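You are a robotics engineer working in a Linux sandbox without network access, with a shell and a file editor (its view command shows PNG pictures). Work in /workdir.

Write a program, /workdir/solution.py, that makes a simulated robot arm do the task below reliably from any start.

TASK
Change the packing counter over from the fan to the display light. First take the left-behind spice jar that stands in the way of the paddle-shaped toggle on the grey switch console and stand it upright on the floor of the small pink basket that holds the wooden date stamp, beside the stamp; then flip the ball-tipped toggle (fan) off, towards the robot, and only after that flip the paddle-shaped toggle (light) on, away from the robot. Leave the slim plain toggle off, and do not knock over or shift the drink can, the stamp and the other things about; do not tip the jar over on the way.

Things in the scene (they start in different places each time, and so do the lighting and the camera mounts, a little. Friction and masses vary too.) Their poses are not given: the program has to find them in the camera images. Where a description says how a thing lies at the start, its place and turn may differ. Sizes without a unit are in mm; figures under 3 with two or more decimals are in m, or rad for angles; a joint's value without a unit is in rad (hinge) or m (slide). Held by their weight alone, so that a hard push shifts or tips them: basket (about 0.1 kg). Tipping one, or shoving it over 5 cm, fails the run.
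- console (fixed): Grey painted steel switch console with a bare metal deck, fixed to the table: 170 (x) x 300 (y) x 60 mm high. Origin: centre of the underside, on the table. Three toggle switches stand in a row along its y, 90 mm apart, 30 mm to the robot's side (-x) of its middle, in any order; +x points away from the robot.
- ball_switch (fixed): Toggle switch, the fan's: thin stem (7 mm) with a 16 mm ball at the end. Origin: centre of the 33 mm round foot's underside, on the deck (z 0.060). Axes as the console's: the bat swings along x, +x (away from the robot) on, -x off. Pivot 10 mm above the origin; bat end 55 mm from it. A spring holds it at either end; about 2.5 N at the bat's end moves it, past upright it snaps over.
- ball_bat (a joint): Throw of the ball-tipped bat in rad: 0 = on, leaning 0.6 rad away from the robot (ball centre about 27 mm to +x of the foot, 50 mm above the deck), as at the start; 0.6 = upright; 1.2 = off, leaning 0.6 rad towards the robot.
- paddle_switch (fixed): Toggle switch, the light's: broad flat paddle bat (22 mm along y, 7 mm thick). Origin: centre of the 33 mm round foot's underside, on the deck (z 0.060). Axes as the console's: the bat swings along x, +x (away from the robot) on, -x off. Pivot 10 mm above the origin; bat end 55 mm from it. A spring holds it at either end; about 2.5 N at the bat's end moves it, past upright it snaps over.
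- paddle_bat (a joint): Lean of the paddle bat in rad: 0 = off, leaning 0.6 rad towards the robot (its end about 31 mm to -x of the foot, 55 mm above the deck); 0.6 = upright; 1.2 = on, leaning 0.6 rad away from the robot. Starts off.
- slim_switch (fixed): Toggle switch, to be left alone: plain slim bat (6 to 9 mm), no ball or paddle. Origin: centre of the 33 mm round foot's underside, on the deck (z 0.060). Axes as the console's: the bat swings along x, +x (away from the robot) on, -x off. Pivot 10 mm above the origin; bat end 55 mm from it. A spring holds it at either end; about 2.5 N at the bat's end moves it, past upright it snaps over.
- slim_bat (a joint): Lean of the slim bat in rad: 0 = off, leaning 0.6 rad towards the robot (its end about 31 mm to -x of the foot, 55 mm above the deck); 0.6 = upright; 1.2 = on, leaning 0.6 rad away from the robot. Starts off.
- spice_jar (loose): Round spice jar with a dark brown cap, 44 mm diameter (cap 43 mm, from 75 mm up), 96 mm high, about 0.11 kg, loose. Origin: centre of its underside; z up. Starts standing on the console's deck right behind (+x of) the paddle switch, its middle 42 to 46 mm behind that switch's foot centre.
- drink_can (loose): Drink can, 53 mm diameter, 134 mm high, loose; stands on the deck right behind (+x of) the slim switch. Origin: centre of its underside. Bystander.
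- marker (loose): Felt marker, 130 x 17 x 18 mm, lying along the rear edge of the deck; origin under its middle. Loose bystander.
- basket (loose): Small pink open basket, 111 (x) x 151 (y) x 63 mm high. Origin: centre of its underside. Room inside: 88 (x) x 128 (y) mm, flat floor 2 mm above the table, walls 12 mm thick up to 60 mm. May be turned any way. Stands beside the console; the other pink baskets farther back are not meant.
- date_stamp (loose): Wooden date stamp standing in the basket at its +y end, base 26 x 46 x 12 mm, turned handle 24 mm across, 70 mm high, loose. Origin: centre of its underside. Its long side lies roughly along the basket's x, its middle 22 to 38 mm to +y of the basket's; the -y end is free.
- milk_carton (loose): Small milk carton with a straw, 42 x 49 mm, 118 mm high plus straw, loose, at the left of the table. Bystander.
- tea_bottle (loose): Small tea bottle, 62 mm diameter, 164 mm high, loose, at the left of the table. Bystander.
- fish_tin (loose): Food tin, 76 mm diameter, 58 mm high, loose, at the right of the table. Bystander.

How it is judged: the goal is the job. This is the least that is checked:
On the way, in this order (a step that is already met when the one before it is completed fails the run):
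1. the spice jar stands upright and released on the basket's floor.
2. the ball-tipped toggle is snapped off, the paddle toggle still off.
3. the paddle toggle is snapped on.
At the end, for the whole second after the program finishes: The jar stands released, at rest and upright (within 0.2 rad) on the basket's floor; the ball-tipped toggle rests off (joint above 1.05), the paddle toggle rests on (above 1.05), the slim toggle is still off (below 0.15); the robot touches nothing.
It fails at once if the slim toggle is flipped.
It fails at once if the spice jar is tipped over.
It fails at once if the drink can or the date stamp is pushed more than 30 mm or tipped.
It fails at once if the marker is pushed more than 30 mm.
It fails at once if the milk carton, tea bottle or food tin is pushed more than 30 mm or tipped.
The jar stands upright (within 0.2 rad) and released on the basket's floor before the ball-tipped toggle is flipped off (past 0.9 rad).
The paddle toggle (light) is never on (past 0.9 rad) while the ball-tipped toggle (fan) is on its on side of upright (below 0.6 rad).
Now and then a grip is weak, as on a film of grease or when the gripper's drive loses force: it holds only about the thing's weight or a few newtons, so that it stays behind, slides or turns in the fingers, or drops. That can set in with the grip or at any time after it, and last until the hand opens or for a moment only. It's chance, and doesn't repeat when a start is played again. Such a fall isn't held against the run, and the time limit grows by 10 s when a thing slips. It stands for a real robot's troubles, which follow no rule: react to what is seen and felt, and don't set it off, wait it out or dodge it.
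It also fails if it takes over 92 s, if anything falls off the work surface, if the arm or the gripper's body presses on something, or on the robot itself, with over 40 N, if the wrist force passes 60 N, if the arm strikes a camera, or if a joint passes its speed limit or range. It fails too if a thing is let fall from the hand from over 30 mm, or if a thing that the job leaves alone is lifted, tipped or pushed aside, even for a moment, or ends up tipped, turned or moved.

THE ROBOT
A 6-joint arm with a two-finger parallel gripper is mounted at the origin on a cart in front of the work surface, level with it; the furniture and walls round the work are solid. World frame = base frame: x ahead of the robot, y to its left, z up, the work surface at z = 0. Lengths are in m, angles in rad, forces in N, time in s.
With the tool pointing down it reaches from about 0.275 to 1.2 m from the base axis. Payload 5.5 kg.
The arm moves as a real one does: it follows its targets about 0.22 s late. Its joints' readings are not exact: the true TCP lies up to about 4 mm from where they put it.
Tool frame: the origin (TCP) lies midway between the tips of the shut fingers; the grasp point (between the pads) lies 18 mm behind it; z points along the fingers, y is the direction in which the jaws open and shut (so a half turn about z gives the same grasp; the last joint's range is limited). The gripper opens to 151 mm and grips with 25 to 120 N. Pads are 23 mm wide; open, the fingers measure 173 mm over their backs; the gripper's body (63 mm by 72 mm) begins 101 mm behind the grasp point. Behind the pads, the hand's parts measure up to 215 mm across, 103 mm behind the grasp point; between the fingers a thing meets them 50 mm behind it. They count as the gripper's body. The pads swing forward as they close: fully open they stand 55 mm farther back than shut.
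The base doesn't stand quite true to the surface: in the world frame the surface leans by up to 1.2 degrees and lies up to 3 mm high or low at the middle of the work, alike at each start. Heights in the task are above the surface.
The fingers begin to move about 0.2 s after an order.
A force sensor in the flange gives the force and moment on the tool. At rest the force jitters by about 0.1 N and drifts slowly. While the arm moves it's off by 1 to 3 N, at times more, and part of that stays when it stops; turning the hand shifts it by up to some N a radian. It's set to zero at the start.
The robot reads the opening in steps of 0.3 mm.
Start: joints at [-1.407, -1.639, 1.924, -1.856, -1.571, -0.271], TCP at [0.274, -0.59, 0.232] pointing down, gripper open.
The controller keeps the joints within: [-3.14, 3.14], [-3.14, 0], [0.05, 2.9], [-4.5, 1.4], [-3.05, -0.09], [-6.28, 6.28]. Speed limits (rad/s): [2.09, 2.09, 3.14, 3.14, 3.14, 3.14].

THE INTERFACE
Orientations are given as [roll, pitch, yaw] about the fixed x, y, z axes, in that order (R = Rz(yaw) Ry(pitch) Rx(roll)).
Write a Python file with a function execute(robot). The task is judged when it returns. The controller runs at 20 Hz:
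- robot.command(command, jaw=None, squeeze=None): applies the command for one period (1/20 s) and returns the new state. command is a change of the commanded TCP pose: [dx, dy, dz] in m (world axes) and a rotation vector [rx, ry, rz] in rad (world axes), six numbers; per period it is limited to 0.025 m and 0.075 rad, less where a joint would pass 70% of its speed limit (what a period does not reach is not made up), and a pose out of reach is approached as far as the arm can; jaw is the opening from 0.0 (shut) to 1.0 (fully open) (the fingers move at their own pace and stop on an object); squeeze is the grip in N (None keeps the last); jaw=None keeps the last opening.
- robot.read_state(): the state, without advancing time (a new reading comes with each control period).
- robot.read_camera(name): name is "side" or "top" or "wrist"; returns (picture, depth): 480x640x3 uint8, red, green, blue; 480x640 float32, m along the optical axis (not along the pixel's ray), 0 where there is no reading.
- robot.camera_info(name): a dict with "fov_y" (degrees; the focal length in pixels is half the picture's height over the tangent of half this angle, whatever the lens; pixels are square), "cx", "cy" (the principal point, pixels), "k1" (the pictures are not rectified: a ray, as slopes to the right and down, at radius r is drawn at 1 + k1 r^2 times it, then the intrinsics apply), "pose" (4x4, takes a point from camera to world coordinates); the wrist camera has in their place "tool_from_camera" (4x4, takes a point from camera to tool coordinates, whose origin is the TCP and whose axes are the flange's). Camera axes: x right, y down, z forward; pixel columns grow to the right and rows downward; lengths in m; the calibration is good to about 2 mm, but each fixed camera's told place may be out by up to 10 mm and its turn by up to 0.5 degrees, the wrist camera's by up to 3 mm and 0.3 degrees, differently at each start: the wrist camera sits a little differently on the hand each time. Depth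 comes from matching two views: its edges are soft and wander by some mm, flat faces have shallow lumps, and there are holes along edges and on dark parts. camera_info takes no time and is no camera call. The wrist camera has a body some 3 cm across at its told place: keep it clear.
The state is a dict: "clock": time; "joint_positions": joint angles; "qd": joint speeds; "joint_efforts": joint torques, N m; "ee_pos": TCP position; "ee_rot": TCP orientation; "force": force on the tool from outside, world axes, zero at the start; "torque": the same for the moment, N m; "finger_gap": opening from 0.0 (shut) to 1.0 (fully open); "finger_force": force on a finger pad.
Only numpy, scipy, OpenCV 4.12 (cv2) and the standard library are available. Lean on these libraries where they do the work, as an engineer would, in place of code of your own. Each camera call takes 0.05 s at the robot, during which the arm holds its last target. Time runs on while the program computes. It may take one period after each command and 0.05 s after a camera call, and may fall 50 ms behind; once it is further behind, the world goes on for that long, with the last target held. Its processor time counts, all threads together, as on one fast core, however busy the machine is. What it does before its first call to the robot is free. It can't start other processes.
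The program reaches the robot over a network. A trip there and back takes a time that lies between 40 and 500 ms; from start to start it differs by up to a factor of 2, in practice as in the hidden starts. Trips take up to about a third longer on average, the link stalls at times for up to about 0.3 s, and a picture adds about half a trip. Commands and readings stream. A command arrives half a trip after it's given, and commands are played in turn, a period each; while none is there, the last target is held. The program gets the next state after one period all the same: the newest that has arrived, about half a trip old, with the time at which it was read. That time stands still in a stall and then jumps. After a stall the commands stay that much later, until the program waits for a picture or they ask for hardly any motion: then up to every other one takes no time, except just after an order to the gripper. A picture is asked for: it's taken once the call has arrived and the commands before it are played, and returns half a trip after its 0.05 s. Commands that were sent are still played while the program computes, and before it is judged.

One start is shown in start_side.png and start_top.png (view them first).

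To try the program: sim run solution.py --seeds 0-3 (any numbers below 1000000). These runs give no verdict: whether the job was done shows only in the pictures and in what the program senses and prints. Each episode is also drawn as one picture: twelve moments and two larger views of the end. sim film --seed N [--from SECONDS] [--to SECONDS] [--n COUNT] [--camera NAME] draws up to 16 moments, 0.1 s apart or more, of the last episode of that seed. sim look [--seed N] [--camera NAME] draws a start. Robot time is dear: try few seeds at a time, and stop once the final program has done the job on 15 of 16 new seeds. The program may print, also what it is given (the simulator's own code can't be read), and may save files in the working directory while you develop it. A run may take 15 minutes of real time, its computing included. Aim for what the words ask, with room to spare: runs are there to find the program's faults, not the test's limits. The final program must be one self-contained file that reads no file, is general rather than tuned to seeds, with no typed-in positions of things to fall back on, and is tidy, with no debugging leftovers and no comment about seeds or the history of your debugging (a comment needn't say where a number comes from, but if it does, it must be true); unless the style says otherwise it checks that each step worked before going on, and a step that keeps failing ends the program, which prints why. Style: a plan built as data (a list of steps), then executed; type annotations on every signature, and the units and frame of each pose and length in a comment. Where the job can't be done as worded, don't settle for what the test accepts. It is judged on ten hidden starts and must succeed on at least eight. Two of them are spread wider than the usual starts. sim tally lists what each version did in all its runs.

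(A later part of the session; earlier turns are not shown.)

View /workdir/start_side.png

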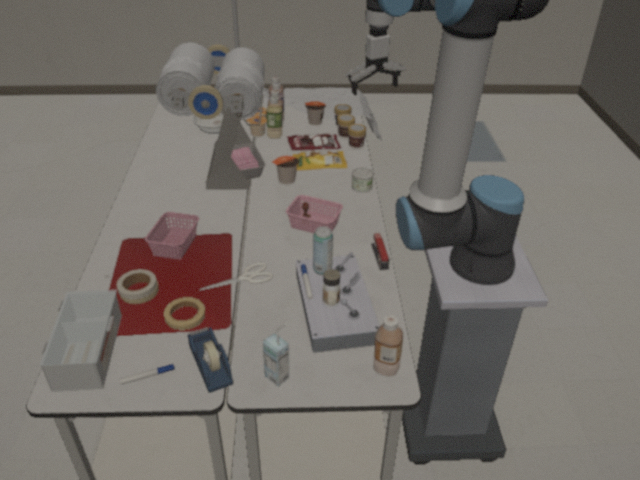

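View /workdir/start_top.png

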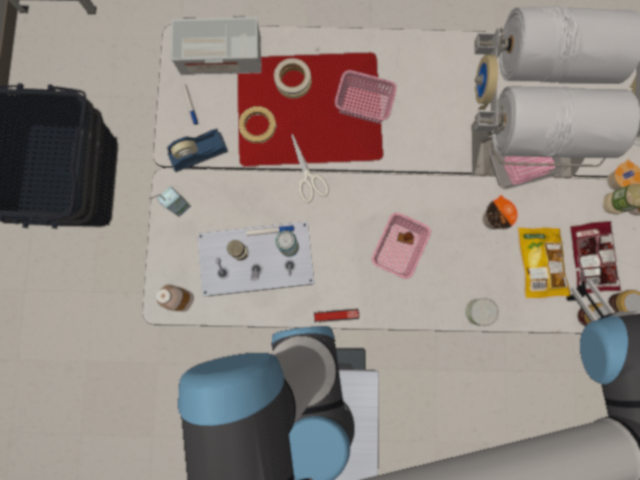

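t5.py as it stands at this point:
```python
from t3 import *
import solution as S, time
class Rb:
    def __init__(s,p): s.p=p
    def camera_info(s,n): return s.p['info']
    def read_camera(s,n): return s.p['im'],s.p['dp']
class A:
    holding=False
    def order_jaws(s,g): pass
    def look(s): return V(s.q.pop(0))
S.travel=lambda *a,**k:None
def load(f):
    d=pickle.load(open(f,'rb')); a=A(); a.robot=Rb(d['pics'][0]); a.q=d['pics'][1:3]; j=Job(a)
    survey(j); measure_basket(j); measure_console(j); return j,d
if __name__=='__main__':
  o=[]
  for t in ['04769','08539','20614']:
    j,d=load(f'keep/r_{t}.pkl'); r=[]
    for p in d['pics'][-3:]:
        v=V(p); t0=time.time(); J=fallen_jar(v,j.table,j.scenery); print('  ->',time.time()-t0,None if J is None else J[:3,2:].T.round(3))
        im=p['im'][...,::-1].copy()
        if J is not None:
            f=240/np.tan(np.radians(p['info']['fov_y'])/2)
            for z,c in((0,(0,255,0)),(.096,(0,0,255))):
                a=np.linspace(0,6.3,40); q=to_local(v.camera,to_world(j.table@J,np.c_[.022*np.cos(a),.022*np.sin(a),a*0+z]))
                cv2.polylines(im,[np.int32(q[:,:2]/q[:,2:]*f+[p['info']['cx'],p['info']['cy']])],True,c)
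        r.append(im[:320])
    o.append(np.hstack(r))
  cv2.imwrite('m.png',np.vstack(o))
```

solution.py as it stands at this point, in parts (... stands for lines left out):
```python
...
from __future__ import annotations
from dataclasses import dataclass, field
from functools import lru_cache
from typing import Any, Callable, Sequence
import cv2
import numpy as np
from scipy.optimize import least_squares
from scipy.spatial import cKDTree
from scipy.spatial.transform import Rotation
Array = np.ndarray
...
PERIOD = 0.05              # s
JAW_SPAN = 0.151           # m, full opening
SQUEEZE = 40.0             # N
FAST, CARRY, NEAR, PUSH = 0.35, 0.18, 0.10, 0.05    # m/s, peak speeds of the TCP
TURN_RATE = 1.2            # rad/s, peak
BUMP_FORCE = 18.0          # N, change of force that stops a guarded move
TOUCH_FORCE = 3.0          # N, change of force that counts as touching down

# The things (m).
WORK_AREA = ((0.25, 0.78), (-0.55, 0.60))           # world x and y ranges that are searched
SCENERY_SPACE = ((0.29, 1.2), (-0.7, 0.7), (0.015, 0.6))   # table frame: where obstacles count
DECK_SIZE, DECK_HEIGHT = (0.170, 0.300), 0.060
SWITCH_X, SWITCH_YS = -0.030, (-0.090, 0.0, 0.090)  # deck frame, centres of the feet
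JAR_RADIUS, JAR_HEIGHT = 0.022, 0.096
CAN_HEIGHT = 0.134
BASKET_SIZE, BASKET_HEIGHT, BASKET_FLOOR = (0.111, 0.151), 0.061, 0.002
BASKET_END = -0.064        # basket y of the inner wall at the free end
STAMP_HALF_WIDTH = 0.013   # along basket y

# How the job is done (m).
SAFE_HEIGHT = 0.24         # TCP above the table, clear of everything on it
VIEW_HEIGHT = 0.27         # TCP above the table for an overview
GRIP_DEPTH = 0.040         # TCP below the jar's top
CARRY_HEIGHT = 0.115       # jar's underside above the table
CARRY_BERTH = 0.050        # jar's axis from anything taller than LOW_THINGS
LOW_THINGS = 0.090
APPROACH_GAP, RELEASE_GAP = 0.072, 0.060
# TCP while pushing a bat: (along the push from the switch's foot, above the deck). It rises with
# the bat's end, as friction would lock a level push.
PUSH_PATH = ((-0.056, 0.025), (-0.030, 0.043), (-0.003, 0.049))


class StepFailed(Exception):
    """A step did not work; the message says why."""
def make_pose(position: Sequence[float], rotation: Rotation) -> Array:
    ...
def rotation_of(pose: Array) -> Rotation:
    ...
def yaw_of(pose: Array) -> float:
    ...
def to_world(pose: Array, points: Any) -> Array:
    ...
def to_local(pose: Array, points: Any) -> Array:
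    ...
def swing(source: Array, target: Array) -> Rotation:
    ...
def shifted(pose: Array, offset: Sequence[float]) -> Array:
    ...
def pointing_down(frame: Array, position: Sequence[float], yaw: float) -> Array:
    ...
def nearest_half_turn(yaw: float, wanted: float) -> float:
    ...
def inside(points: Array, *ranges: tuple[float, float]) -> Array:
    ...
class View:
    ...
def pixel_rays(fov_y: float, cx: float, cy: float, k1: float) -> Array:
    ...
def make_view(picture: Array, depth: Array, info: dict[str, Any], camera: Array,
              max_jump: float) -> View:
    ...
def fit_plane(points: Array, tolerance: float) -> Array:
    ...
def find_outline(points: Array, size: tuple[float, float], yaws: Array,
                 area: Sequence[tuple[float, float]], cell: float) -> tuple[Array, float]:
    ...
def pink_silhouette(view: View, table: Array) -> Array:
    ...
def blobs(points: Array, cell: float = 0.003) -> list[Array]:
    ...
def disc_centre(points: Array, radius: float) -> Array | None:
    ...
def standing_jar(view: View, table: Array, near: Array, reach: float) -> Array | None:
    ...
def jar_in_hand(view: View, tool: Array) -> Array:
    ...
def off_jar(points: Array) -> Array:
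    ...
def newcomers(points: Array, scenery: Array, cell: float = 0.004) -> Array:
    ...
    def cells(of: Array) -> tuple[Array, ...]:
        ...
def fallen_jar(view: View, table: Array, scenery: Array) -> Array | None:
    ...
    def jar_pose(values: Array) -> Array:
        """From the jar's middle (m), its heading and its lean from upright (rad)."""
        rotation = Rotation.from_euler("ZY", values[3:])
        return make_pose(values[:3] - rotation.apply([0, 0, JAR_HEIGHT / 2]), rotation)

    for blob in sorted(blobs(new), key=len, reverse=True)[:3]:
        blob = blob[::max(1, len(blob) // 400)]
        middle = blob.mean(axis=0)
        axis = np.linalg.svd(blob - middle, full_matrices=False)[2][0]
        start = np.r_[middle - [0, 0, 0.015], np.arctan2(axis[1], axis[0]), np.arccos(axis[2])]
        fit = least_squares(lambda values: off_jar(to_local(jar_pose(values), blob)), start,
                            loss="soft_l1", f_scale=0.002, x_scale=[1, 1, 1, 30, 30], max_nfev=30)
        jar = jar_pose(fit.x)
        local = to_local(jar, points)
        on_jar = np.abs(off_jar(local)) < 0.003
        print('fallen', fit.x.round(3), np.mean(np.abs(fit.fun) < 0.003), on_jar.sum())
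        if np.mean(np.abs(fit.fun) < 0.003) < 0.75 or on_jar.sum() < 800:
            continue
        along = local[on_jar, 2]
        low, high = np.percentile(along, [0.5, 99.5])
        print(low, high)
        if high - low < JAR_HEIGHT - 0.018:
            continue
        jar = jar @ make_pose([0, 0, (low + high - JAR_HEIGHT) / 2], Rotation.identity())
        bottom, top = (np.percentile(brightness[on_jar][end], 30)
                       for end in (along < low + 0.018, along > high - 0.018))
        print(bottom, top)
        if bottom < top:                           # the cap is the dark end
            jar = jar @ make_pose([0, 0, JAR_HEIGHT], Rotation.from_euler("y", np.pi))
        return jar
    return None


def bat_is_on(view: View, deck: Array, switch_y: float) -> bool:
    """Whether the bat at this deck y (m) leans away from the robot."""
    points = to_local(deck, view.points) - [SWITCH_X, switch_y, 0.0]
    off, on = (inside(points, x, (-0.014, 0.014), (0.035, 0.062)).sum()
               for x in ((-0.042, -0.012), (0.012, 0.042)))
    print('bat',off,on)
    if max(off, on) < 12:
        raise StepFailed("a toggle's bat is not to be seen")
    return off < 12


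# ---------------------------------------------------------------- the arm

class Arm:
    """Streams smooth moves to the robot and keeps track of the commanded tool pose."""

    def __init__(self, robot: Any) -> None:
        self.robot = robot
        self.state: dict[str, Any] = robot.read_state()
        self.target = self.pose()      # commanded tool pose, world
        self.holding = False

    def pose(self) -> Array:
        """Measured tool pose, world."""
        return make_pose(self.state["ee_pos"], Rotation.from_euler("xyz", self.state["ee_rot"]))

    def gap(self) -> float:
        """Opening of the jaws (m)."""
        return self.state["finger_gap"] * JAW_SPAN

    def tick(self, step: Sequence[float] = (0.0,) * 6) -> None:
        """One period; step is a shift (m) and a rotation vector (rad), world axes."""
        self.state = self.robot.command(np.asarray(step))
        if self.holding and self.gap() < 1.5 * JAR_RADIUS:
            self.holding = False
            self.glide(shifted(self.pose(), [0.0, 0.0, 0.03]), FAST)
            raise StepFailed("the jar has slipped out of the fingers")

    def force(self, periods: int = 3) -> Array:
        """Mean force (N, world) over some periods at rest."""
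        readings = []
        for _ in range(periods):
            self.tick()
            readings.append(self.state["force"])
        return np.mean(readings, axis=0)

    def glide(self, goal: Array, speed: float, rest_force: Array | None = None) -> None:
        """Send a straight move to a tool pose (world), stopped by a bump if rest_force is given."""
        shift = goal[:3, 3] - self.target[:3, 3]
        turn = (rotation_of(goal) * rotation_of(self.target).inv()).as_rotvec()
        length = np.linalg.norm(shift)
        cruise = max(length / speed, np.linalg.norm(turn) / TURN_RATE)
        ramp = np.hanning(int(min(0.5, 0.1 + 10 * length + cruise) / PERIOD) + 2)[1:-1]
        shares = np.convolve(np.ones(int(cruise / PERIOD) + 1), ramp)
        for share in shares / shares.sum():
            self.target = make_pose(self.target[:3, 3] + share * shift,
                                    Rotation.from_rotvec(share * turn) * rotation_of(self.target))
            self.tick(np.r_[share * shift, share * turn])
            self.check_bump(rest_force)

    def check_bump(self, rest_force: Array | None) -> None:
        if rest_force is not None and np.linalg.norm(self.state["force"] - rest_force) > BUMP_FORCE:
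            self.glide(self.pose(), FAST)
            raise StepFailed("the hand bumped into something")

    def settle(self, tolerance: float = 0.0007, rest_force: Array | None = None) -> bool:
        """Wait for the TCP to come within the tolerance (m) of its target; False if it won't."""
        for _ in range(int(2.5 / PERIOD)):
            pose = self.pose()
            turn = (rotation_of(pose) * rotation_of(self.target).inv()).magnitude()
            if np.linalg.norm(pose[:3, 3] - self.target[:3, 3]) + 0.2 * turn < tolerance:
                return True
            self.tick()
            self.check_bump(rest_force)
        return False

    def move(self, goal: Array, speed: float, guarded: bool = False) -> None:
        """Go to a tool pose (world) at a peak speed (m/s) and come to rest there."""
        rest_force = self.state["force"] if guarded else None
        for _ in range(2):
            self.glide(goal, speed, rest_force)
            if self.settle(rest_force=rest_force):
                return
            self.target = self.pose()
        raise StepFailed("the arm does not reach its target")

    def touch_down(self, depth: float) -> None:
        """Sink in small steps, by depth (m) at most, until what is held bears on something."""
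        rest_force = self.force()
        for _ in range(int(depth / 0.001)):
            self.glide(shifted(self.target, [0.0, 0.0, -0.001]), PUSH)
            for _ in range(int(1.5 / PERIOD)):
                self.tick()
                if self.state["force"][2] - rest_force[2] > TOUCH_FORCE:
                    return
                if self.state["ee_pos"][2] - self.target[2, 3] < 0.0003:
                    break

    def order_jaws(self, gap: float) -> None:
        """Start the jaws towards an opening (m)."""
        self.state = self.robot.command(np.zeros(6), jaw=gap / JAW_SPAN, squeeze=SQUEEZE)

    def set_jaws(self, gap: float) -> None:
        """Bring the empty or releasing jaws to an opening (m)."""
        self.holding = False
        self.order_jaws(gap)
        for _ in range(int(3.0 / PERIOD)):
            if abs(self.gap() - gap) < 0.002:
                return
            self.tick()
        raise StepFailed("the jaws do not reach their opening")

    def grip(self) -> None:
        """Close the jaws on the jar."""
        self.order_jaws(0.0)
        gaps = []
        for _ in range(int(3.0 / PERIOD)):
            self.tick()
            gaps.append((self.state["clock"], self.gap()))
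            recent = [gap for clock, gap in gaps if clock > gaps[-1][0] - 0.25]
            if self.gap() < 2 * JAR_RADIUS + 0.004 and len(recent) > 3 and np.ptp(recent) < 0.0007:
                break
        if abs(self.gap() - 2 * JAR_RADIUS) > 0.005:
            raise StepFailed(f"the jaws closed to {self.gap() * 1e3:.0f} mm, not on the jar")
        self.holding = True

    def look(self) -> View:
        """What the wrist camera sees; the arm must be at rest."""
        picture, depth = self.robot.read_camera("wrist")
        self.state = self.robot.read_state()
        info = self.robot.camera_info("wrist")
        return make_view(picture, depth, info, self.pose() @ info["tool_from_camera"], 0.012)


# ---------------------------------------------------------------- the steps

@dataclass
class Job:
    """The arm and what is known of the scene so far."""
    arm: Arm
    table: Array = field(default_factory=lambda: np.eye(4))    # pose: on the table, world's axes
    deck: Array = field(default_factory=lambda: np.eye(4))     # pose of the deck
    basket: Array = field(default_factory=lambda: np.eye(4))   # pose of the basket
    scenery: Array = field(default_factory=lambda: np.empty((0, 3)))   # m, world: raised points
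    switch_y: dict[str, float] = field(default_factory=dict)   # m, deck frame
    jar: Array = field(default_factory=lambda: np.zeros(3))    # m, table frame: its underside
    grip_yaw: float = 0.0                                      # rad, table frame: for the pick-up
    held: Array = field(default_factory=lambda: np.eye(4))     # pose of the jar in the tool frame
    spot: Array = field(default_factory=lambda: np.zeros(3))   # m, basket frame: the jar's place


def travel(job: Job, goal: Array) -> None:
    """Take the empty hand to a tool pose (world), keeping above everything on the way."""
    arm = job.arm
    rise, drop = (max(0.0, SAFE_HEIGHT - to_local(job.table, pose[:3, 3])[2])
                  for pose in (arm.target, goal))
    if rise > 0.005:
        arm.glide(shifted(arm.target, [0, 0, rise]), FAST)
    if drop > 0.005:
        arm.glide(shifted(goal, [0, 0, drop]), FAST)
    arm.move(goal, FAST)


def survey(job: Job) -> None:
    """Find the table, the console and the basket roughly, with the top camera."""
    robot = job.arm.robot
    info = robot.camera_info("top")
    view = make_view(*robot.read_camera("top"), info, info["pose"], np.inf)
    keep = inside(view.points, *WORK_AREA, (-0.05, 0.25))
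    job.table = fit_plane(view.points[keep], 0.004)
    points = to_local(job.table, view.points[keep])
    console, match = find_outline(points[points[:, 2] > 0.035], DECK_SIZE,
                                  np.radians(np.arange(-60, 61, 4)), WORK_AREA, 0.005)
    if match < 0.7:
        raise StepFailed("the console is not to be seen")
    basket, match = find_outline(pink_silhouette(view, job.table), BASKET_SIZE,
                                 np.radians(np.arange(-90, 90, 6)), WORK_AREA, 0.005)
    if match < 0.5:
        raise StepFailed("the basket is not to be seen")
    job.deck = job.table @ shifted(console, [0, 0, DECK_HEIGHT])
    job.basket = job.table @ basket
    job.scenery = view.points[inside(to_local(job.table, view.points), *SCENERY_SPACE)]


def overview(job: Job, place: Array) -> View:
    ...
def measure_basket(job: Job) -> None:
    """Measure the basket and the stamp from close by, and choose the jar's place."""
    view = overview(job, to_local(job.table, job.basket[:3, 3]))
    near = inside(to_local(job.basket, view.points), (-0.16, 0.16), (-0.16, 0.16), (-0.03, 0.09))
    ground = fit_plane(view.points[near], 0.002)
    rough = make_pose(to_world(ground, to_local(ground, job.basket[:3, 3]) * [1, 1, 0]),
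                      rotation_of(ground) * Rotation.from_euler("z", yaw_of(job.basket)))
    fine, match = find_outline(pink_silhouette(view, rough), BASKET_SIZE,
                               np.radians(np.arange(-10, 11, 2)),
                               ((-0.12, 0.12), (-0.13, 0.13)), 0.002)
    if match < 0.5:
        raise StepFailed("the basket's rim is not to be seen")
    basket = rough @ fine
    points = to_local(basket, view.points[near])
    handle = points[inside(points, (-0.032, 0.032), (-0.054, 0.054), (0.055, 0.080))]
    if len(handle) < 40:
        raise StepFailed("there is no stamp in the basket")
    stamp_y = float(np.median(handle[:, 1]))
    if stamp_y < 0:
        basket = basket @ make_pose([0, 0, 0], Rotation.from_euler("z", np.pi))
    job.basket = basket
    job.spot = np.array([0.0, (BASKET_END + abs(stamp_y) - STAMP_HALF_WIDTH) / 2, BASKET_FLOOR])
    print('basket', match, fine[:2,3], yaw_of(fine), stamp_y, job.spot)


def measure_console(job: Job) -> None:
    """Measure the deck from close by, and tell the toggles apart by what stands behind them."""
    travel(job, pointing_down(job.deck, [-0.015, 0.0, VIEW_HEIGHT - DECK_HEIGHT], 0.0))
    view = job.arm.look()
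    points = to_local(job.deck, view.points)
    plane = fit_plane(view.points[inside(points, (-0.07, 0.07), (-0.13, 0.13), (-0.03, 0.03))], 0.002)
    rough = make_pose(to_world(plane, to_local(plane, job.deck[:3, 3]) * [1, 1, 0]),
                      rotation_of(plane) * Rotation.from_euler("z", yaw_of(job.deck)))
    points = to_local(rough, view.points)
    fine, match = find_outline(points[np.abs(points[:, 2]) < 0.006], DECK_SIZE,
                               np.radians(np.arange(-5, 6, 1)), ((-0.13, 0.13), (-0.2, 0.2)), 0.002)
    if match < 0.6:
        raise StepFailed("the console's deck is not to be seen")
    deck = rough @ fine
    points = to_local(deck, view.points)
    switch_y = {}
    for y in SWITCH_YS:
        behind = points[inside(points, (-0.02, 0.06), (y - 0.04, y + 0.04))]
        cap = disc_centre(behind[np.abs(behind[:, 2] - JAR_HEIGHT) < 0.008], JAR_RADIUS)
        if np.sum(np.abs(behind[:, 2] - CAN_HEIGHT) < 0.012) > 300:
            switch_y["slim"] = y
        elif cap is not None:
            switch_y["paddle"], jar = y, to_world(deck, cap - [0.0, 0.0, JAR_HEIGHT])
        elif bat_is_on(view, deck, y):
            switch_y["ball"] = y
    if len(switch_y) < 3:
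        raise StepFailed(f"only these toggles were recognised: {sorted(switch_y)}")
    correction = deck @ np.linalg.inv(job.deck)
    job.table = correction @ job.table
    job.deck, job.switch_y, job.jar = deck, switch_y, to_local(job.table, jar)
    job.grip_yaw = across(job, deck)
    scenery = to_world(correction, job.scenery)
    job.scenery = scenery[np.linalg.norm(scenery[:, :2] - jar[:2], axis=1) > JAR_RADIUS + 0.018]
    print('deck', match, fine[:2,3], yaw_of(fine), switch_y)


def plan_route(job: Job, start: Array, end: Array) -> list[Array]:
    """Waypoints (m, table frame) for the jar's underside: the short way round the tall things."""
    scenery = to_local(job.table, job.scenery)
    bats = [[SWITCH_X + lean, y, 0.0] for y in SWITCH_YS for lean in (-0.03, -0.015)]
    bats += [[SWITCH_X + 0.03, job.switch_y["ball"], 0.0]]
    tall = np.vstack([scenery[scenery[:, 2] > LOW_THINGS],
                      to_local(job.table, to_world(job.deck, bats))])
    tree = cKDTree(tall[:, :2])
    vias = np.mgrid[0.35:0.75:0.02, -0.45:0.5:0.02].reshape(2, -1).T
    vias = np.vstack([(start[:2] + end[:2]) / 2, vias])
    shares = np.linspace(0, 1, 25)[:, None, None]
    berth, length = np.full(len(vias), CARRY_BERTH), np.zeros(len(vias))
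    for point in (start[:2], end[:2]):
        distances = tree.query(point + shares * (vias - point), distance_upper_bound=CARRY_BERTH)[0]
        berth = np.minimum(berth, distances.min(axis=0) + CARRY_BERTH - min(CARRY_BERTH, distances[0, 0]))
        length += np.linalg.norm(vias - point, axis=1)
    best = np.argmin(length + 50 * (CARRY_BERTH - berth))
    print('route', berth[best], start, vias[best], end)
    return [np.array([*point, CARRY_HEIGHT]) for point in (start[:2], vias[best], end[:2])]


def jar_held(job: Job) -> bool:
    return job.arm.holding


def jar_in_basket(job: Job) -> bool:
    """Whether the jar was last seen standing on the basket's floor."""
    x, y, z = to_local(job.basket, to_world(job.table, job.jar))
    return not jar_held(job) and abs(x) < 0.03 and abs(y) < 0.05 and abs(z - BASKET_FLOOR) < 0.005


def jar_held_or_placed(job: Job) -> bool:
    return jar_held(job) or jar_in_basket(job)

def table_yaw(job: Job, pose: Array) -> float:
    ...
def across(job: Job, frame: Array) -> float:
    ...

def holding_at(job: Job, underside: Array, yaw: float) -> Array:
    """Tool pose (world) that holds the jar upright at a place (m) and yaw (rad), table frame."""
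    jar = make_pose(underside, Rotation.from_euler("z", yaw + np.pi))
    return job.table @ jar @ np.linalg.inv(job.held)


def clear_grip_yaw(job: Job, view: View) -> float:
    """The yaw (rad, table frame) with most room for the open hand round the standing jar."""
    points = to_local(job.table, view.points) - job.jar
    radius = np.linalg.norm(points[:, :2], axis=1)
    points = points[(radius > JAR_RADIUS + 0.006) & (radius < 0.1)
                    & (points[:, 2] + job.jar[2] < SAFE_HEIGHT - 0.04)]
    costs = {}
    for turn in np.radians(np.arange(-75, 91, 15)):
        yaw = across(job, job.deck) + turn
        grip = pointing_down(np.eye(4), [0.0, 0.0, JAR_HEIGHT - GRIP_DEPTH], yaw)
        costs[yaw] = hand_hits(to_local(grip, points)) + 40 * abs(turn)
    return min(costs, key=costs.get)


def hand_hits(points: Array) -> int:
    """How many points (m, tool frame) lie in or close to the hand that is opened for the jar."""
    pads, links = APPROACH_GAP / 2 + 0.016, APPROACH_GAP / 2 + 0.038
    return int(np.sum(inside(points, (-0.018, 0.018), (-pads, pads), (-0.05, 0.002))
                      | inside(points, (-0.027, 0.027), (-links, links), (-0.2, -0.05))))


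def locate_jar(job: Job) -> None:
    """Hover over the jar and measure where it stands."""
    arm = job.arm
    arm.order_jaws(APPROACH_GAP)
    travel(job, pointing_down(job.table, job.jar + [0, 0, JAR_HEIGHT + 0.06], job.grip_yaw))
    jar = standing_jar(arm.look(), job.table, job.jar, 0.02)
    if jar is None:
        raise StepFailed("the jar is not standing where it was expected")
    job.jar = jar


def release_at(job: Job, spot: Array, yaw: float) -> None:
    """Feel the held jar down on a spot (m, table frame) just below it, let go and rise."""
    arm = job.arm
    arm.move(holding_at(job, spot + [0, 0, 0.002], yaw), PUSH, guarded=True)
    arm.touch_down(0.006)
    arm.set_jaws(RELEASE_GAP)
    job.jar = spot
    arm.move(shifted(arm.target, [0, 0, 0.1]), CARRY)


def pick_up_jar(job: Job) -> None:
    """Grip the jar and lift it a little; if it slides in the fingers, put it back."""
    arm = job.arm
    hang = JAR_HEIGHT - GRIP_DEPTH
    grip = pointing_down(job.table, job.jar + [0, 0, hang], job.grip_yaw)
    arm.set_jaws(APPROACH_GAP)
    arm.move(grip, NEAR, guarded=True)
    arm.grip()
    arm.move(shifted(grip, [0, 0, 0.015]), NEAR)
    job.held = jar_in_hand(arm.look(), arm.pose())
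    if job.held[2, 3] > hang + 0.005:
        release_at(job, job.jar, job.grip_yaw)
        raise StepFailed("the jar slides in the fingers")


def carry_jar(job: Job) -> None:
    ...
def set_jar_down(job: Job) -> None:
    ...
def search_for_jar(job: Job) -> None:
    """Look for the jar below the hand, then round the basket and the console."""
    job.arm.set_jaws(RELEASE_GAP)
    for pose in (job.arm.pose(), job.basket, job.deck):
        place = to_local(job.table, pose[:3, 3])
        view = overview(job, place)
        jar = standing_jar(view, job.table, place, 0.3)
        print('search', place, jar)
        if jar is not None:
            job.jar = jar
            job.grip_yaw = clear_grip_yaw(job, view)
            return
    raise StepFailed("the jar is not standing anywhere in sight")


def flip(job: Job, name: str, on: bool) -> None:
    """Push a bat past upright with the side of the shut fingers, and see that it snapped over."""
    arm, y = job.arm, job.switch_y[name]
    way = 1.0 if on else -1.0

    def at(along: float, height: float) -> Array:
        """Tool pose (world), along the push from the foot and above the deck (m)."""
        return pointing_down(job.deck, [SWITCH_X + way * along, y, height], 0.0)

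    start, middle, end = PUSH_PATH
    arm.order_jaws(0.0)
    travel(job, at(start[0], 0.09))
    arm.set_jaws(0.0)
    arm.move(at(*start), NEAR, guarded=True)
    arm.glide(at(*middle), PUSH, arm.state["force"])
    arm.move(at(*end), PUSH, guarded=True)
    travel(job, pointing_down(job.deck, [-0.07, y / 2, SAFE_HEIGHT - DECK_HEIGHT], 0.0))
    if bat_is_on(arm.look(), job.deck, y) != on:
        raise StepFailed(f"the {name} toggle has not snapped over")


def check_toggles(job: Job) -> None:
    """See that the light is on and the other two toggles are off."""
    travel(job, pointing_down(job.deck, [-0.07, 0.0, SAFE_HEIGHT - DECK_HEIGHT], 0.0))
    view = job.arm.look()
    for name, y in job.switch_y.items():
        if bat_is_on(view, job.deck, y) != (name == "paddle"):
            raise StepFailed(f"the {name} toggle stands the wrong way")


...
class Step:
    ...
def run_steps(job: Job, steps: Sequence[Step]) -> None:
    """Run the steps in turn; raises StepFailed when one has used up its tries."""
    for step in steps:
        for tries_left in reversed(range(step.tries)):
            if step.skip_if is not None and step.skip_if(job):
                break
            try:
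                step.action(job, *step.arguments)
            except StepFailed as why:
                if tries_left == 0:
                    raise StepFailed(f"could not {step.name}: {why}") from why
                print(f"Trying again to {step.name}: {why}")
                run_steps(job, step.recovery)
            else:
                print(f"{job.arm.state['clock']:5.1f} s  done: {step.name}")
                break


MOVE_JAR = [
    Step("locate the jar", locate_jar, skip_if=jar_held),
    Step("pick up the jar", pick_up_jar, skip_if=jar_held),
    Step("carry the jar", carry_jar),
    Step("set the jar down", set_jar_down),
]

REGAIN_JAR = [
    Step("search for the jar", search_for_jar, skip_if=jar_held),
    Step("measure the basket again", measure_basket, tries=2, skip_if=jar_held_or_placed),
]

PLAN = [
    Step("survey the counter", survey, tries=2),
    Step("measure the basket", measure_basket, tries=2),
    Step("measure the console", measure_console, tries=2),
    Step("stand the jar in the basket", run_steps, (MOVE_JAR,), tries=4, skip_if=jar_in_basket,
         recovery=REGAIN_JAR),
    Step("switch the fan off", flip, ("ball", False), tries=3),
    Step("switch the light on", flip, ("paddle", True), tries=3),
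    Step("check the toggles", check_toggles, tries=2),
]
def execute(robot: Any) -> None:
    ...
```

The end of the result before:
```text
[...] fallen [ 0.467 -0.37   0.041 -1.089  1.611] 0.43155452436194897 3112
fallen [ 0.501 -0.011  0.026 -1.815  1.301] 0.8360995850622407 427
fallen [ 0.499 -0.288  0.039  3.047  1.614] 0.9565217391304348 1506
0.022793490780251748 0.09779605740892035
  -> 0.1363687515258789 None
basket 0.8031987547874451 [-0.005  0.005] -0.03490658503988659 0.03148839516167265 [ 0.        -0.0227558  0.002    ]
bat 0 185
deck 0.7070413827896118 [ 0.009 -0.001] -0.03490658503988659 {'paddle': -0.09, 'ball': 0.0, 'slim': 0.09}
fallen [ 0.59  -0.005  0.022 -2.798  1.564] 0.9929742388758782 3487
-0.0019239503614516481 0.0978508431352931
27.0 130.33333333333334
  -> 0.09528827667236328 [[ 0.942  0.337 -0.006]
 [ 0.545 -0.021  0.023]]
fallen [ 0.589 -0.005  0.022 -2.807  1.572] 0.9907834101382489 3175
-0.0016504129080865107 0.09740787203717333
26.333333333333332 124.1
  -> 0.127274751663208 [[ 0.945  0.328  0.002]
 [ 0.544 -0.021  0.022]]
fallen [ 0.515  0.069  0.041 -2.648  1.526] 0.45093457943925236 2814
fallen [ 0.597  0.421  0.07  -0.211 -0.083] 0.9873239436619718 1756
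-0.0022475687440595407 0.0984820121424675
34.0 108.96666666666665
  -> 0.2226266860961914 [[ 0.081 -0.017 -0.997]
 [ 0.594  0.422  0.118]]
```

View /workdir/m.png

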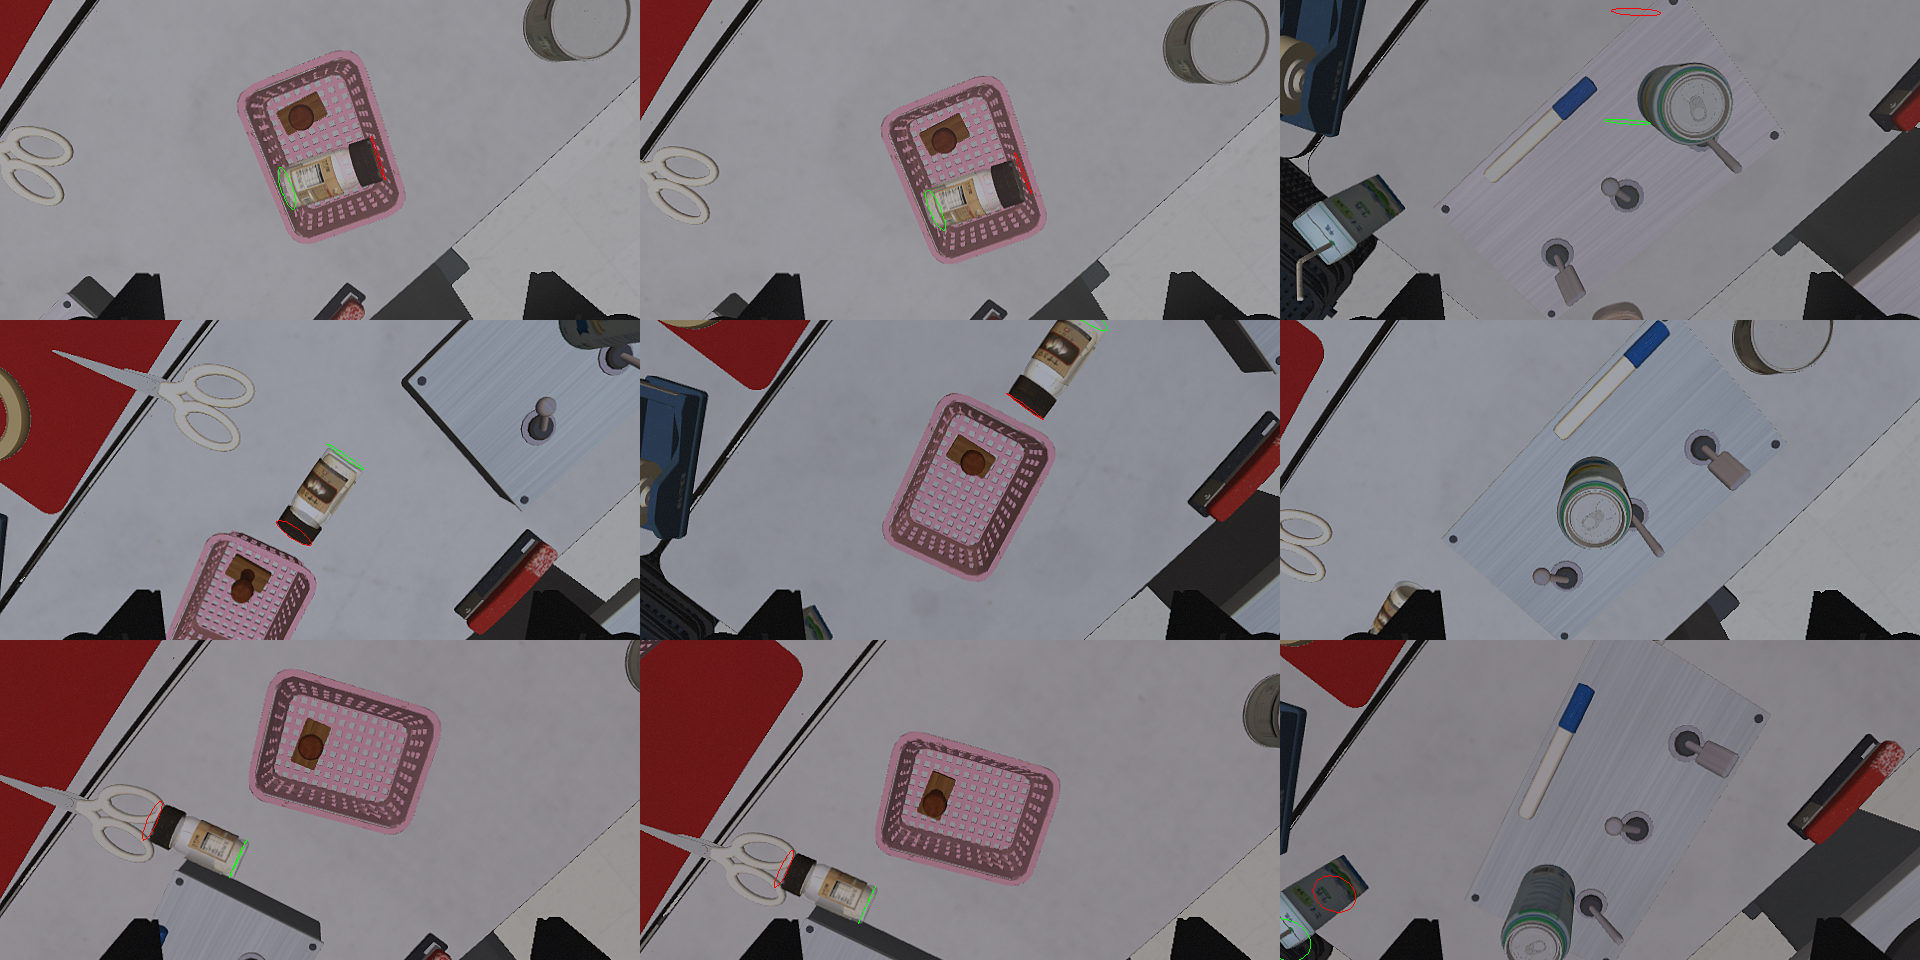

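```bash
cd /workdir; python3 - <<'E'
s=open('solution.py').read()
def rep(a,b):
    global s
    assert s.count(a)==1,(a,s.count(a)); s=s.replace(a,b)
a=s.index("        print('fallen'"); b=s.index("def bat_is_on(")
s=s[:a]+'''        if np.mean(np.abs(fit.fun) < 0.003) < 0.75 or on_jar.sum() < 800:
            continue
        along = local[on_jar, 2]
        low, high = np.percentile(along, [0.5, 99.5])
        bottom, top = (np.percentile(brightness[on_jar][end], 30)
                       for end in (along < low + 0.018, along > high - 0.018))
        jar = jar @ make_pose([0, 0, (low + high - JAR_HEIGHT) / 2], Rotation.identity())
        if bottom < top:                           # the cap is the dark end
            jar = jar @ make_pose([0, 0, JAR_HEIGHT], Rotation.from_euler("y", np.pi))
        if (high - low > JAR_HEIGHT - 0.018 and max(bottom, top) > 1.7 * min(bottom, top)
                and -0.3 < jar[2, 2] < 0.995):
            return jar
    return None


'''+s[b:]
rep('''    job.scenery = scenery[np.linalg.norm(scenery[:, :2] - jar[:2], axis=1) > JAR_RADIUS + 0.018]
''','''    scenery = scenery[np.linalg.norm(scenery[:, :2] - jar[:2], axis=1) > JAR_RADIUS + 0.018]
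    job.scenery = np.vstack([scenery, to_world(deck, console_points(switch_y["ball"]))])
''')
rep('''    bats = [[SWITCH_X + lean, y, 0.0] for y in SWITCH_YS for lean in (-0.03, -0.015)]
    bats += [[SWITCH_X + 0.03, job.switch_y["ball"], 0.0]]
    tall = np.vstack([scenery[scenery[:, 2] > LOW_THINGS],
                      to_local(job.table, to_world(job.deck, bats))])
    tree = cKDTree(tall[:, :2])
''','''    tree = cKDTree(scenery[scenery[:, 2] > LOW_THINGS, :2])
''')
rep('''def measure_console(''','''def console_points(ball_y: float) -> Array:
    """Points (m, deck frame) on the deck and on the bats as they stand at the start."""
    x, y = DECK_SIZE
    deck = np.mgrid[-x / 2:x / 2:0.004, -y / 2:y / 2:0.004, 0:1].reshape(3, -1).T
    bats = [[SWITCH_X + (1 if y == ball_y else -1) * length * np.sin(BAT_LEAN), y,
             BAT_PIVOT + length * np.cos(BAT_LEAN)]
            for y in SWITCH_YS for length in np.linspace(0.0, BAT_LENGTH, 12)]
    return np.vstack([deck, bats])


def measure_console(''')
rep('JAR_RADIUS, JAR_HEIGHT = ','BAT_PIVOT, BAT_LENGTH, BAT_LEAN = 0.010, 0.055, 0.6  # above the deck; from the pivot; rad\nJAR_RADIUS, JAR_HEIGHT = ')
rep('''APPROACH_GAP, RELEASE_GAP = 0.072, 0.060''','''APPROACH_GAP, RELEASE_GAP = 0.072, 0.060
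SWING_HEIGHT = 0.30        # TCP above the table while a fallen jar is turned upright''')
rep('''    held: Array''','''    fallen: Array | None = None                                # its pose, table frame, if not upright
    fallen_grip: Array = field(default_factory=lambda: np.eye(4))   # tool pose for it, table frame
    basket_known: bool = False
    held: Array''')
rep('''    job.basket = basket
''','''    job.basket, job.basket_known = basket, True
''')
a=s.index('def travel('); b=s.index('def survey(')
s=s[:a]+'''def travel(job: Job, goal: Array, height: float = SAFE_HEIGHT) -> None:
    """Go to a tool pose (world), with the TCP at least at a height (m) over the table on the way."""
    arm = job.arm
    rise, drop = (max(0.0, height - to_local(job.table, pose[:3, 3])[2])
                  for pose in (arm.target, goal))
    above = shifted(goal, [0, 0, drop])
    if rise > 0.005:
        arm.glide(shifted(arm.target, [0, 0, rise]), FAST)
    # Yaws are kept between -3/2 pi and pi/2, so that the last joint does not wind up.
    yaws = [(yaw_of(pose) - np.pi / 2) % (-2 * np.pi) + np.pi / 2 for pose in (arm.target, goal)]
    if abs(yaws[1] - yaws[0]) > 2.6:
        halfway = (arm.target[:3, 3] + above[:3, 3]) / 2
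        arm.glide(pointing_down(np.eye(4), halfway, np.mean(yaws)), FAST)
    if drop > 0.005:
        arm.glide(above, FAST)
    arm.move(goal, FAST)


'''+s[b:]
a=s.index('def clear_grip_yaw('); b=s.index('def locate_jar(')
s=s[:a]+'''def hand_hits(tool: Array, points: Array, gap: float) -> int:
    """How many points (m) lie in or close to the hand, at a tool pose in their frame and a gap (m)."""
    pads, links = gap / 2 + 0.013, gap / 2 + 0.037
    boxes = [((-0.016, 0.016), (-pads, pads), (-0.05, -0.003)),        # m, tool frame
             ((-0.026, 0.026), (-links, links), (-0.13, -0.05)),
             ((-0.050, 0.050), (-0.050, 0.050), (-0.28, -0.13)),       # gripper's body
             ((0.040, 0.125), (-0.050, 0.025), (-0.26, -0.19)),        # camera
             ((-0.080, 0.080), (-0.080, 0.080), (-0.58, -0.28))]       # wrist
    points = to_local(tool, points)
    return sum(int(inside(points, *box).sum()) for box in boxes)


def obstacles(job: Job, view: View, jar: Array) -> Array:
    """What is seen round the jar, given by its pose, without the jar and the hand (m, table frame)."""
    points = to_local(job.table, view.points)
    points = points[(points[:, 2] > 0.008) & (points[:, 2] < SAFE_HEIGHT - 0.02)]
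    return points[off_jar(to_local(jar, points)) > 0.005]


def choose_grip_yaw(job: Job, view: View) -> float:
    """The yaw (rad, table frame) with most room for the open hand round the standing jar."""
    points = obstacles(job, view, make_pose(job.jar, Rotation.identity()))
    points = points[np.linalg.norm(points[:, :2] - job.jar[:2], axis=1) < 0.1]
    grip, usual = job.jar + [0.0, 0.0, JAR_HEIGHT - GRIP_DEPTH], across(job, job.deck)
    return min(usual + np.radians(np.arange(-75, 91, 15)), key=lambda yaw: 40 * abs(yaw - usual)
               + hand_hits(pointing_down(np.eye(4), grip, yaw), points, APPROACH_GAP))


def choose_fallen_grip(job: Job, view: View, jar: Array) -> Array:
    """Tool pose with room to grip the fallen jar, leaning towards its cap (poses in table frame)."""
    points = obstacles(job, view, jar)
    points = points[np.linalg.norm(points[:, :2] - jar[:2, 3], axis=1) < 0.25]
    heading, lean = np.arctan2(jar[1, 2], jar[0, 2]), np.arccos(jar[2, 2])
    options = []
    for tilt in np.minimum([0.5, 0.25, 0.0], lean):
        rotation = Rotation.from_euler("xyz", [np.pi, tilt, heading])
        for along in (0.060, 0.070, 0.050):        # m from the jar's underside
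            tool = make_pose(to_world(jar, [0, 0, along]) + rotation.apply([0, 0, 0.016]), rotation)
            hits = hand_hits(tool, points, RELEASE_GAP)
            options.append((hits, 60 * (lean - tilt) + 1000 * abs(along - 0.060), tool))
    hits, _, tool = min(options, key=lambda option: option[0] + option[1])
    print('grips', [o[0] for o in options])
    if hits > 80:
        raise StepFailed("there is no room for the fingers round the fallen jar")
    return tool


def pick_up_fallen_jar(job: Job) -> None:
    """Grip the fallen jar across its body."""
    arm, grip = job.arm, job.table @ job.fallen_grip
    arm.order_jaws(RELEASE_GAP)
    travel(job, shifted(grip, -0.075 * grip[:3, 2]))
    arm.set_jaws(RELEASE_GAP)
    arm.move(grip, NEAR, guarded=True)
    arm.grip()
    x, _, z = to_local(job.fallen_grip, job.fallen[:3, 3])
    axis = job.fallen[:3, 2] @ job.fallen_grip[:3, :3]
    job.held = make_pose([x, 0.0, z], Rotation.from_euler("y", np.arctan2(axis[0], axis[2])))


def stand_jar_on_deck(job: Job) -> None:
    """Turn the jar upright and stand it near its first place, the hand leaning off the robot."""
    arm, y = job.arm, job.switch_y["paddle"]
    y += 0.018 * np.sign(y - job.switch_y["slim"])       # a little farther from the can
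    spot = to_local(job.table, to_world(job.deck, [SWITCH_X + 0.046, y, 0.0]))
    scenery, outwards = to_local(job.table, job.scenery), table_yaw(job, job.deck) - np.pi

    def cost(yaw: float) -> float:
        tool = np.linalg.inv(job.table) @ holding_at(job, spot, yaw)
        return 10 * abs(yaw - outwards) + sum(
            hand_hits(shifted(tool, [0, 0, rise]), scenery, RELEASE_GAP) for rise in (0.0, 0.15))

    yaw = min(outwards + np.arange(-0.6, 0.61, 0.2), key=cost)
    print('stand', yaw - outwards, cost(yaw), job.held.round(3))
    level = pointing_down(job.table, [spot[0], spot[1], SWING_HEIGHT], yaw)
    travel(job, level, SWING_HEIGHT)
    arm.move(holding_at(job, spot + [0, 0, 0.15], yaw), FAST)
    arm.move(holding_at(job, spot + [0, 0, 0.012], yaw), CARRY, guarded=True)
    release_at(job, spot, yaw, 0.004)
    job.fallen, job.grip_yaw = None, across(job, job.deck)
    arm.move(level, FAST)


'''+s[b:]
rep('''def release_at(job: Job, spot: Array, yaw: float) -> None:
    """Feel the held jar down on a spot (m, table frame) just below it, let go and rise."""
    arm = job.arm
    arm.move(holding_at(job, spot + [0, 0, 0.002], yaw), PUSH, guarded=True)
    arm.touch_down(0.006)
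''','''def release_at(job: Job, spot: Array, yaw: float, doubt: float = 0.002) -> None:
    """Feel the jar down on a spot just below it, let go and rise.

    Spot (m) and yaw (rad) are in the table frame; doubt (m) is how far off its height may be.
    """
    arm = job.arm
    arm.move(holding_at(job, spot + [0, 0, doubt], yaw), PUSH, guarded=True)
    arm.touch_down(2.5 * doubt)
''')
rep('range(int(depth / 0.001))','range(round(depth / 0.001))')
rep('''    if job.held[2, 3] > hang + 0.005:
''','''    if job.held[2, 3] > hang + 0.005 or arm.state["finger_force"] < SQUEEZE / 3:
''')
rep('"the jar slides in the fingers"','"the grip on the jar is weak"')
rep('if it slides in the fingers, put it back','if the grip proves weak, put it back')
a=s.index("        jar = standing_jar(view, job.table, place, 0.3)"); b=s.index('def flip(')
s=s[:a]+'''        jar = standing_jar(view, job.table, place, 0.3)
        job.fallen = fallen_jar(view, job.table, job.scenery) if jar is None else None
        print('search', place, jar, job.fallen)
        if jar is not None:
            job.basket_known &= bool(np.linalg.norm(jar - job.jar) < 0.01)
            job.jar = jar
            job.grip_yaw = choose_grip_yaw(job, view)
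            return
        if job.fallen is not None:
            job.basket_known = False
            job.fallen_grip = choose_fallen_grip(job, view, job.fallen)
            return
    raise StepFailed("the jar is nowhere in sight")


def see_toggles(job: Job) -> View:
    """A wrist view of all three toggles, past the shut fingers."""
    travel(job, pointing_down(job.deck, [-0.07, 0.0, SAFE_HEIGHT - DECK_HEIGHT], 0.0))
    return job.arm.look()


'''+s[b:]
rep('''    travel(job, pointing_down(job.deck, [-0.07, y / 2, SAFE_HEIGHT - DECK_HEIGHT], 0.0))
    if bat_is_on(arm.look(), job''','''    if bat_is_on(see_toggles(job), job''')
rep('''    travel(job, pointing_down(job.deck, [-0.07, 0.0, SAFE_HEIGHT - DECK_HEIGHT], 0.0))
    view = job.arm.look()
    for name''','''    view = see_toggles(job)
    for name''')
rep('''    return not jar_held(job) and abs(x) < 0.03 and abs(y) < 0.05 and abs(z - BASKET_FLOOR) < 0.005


def jar_held_or_placed(job: Job) -> bool:
    return jar_held(job) or jar_in_basket(job)
''','''    return (jar_upright(job) and not jar_held(job)
            and abs(x) < 0.03 and abs(y) < 0.05 and abs(z - BASKET_FLOOR) < 0.005)
''')
rep('''def jar_in_basket(''','''def jar_upright(job: Job) -> bool:
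    return job.fallen is None


def jar_in_basket(''')
a=s.index('MOVE_JAR = ['); b=s.index('PLAN = [')
s=s[:a]+'''MOVE_JAR = [
    Step("pick up the fallen jar", pick_up_fallen_jar,
         skip_if=lambda job: jar_upright(job) or jar_held(job)),
    Step("stand the fallen jar on the deck", stand_jar_on_deck, skip_if=jar_upright),
    Step("measure the basket again", measure_basket, skip_if=lambda job: job.basket_known),
    Step("locate the jar", locate_jar, skip_if=jar_held),
    Step("pick up the jar", pick_up_jar, skip_if=jar_held),
    Step("carry the jar", carry_jar),
    Step("set the jar down", set_jar_down),
]

'''+s[b:]
rep('recovery=REGAIN_JAR','recovery=[Step("search for the jar", search_for_jar, tries=2, skip_if=jar_held)]')
open('solution.py','w').write(s)
E
cat >> t5.py <<'E'
  for t in ['04769','08539','20614']:
    j,d=load(f'keep/r_{t}.pkl'); v=V(d['pics'][-3]); J=fallen_jar(v,j.table,j.scenery)
    try: t0=time.time(); print(choose_fallen_grip(j,v,J).round(3),time.time()-t0)
    except StepFailed as e: print(e)
E
python3 t5.py | grep -v -e ^ba -e ^deck
```

```text
  -> 1.0232429504394531 [[-0.414 -0.901  0.133]
 [ 0.454 -0.134  0.035]]
  -> 0.04870748519897461 [[-0.333 -0.936  0.111]
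 [ 0.449 -0.138  0.037]]
  -> 0.04303860664367676 None
  -> 0.29166150093078613 [[-0.199  0.98  -0.009]
 [ 0.507 -0.021  0.02 ]]
  -> 0.07512521743774414 [[-0.196  0.981 -0.014]
 [ 0.505 -0.018  0.02 ]]
  -> 0.12135696411132812 None
  -> 0.04175424575805664 [[ 0.942  0.337 -0.006]
 [ 0.545 -0.021  0.023]]
  -> 0.040131330490112305 [[ 0.945  0.328  0.002]
 [ 0.544 -0.021  0.022]]
  -> 0.11731171607971191 None
grips [34, 148, 69, 13, 28, 25, 15, 26, 16]
[[-0.404 -0.909  0.103  0.431]
 [-0.88   0.417  0.225 -0.185]
 [-0.247  0.    -0.969  0.028]
 [ 0.     0.     0.     1.   ]] 0.030098915100097656
grips [2, 237, 0, 0, 0, 0, 0, 0, 0]
[[-0.174  0.98   0.095  0.497]
 [ 0.86   0.199 -0.47   0.03 ]
 [-0.479  0.    -0.878  0.006]
 [ 0.     0.     0.     1.   ]] 0.03447985649108887
grips [2, 0, 87, 211, 0, 664, 695, 271, 1174]
[[ 0.826  0.337 -0.451  0.594]
 [ 0.296 -0.942 -0.161 -0.003]
 [-0.479  0.    -0.878  0.008]
 [ 0.     0.     0.     1.   ]] 0.0297698974609375
```

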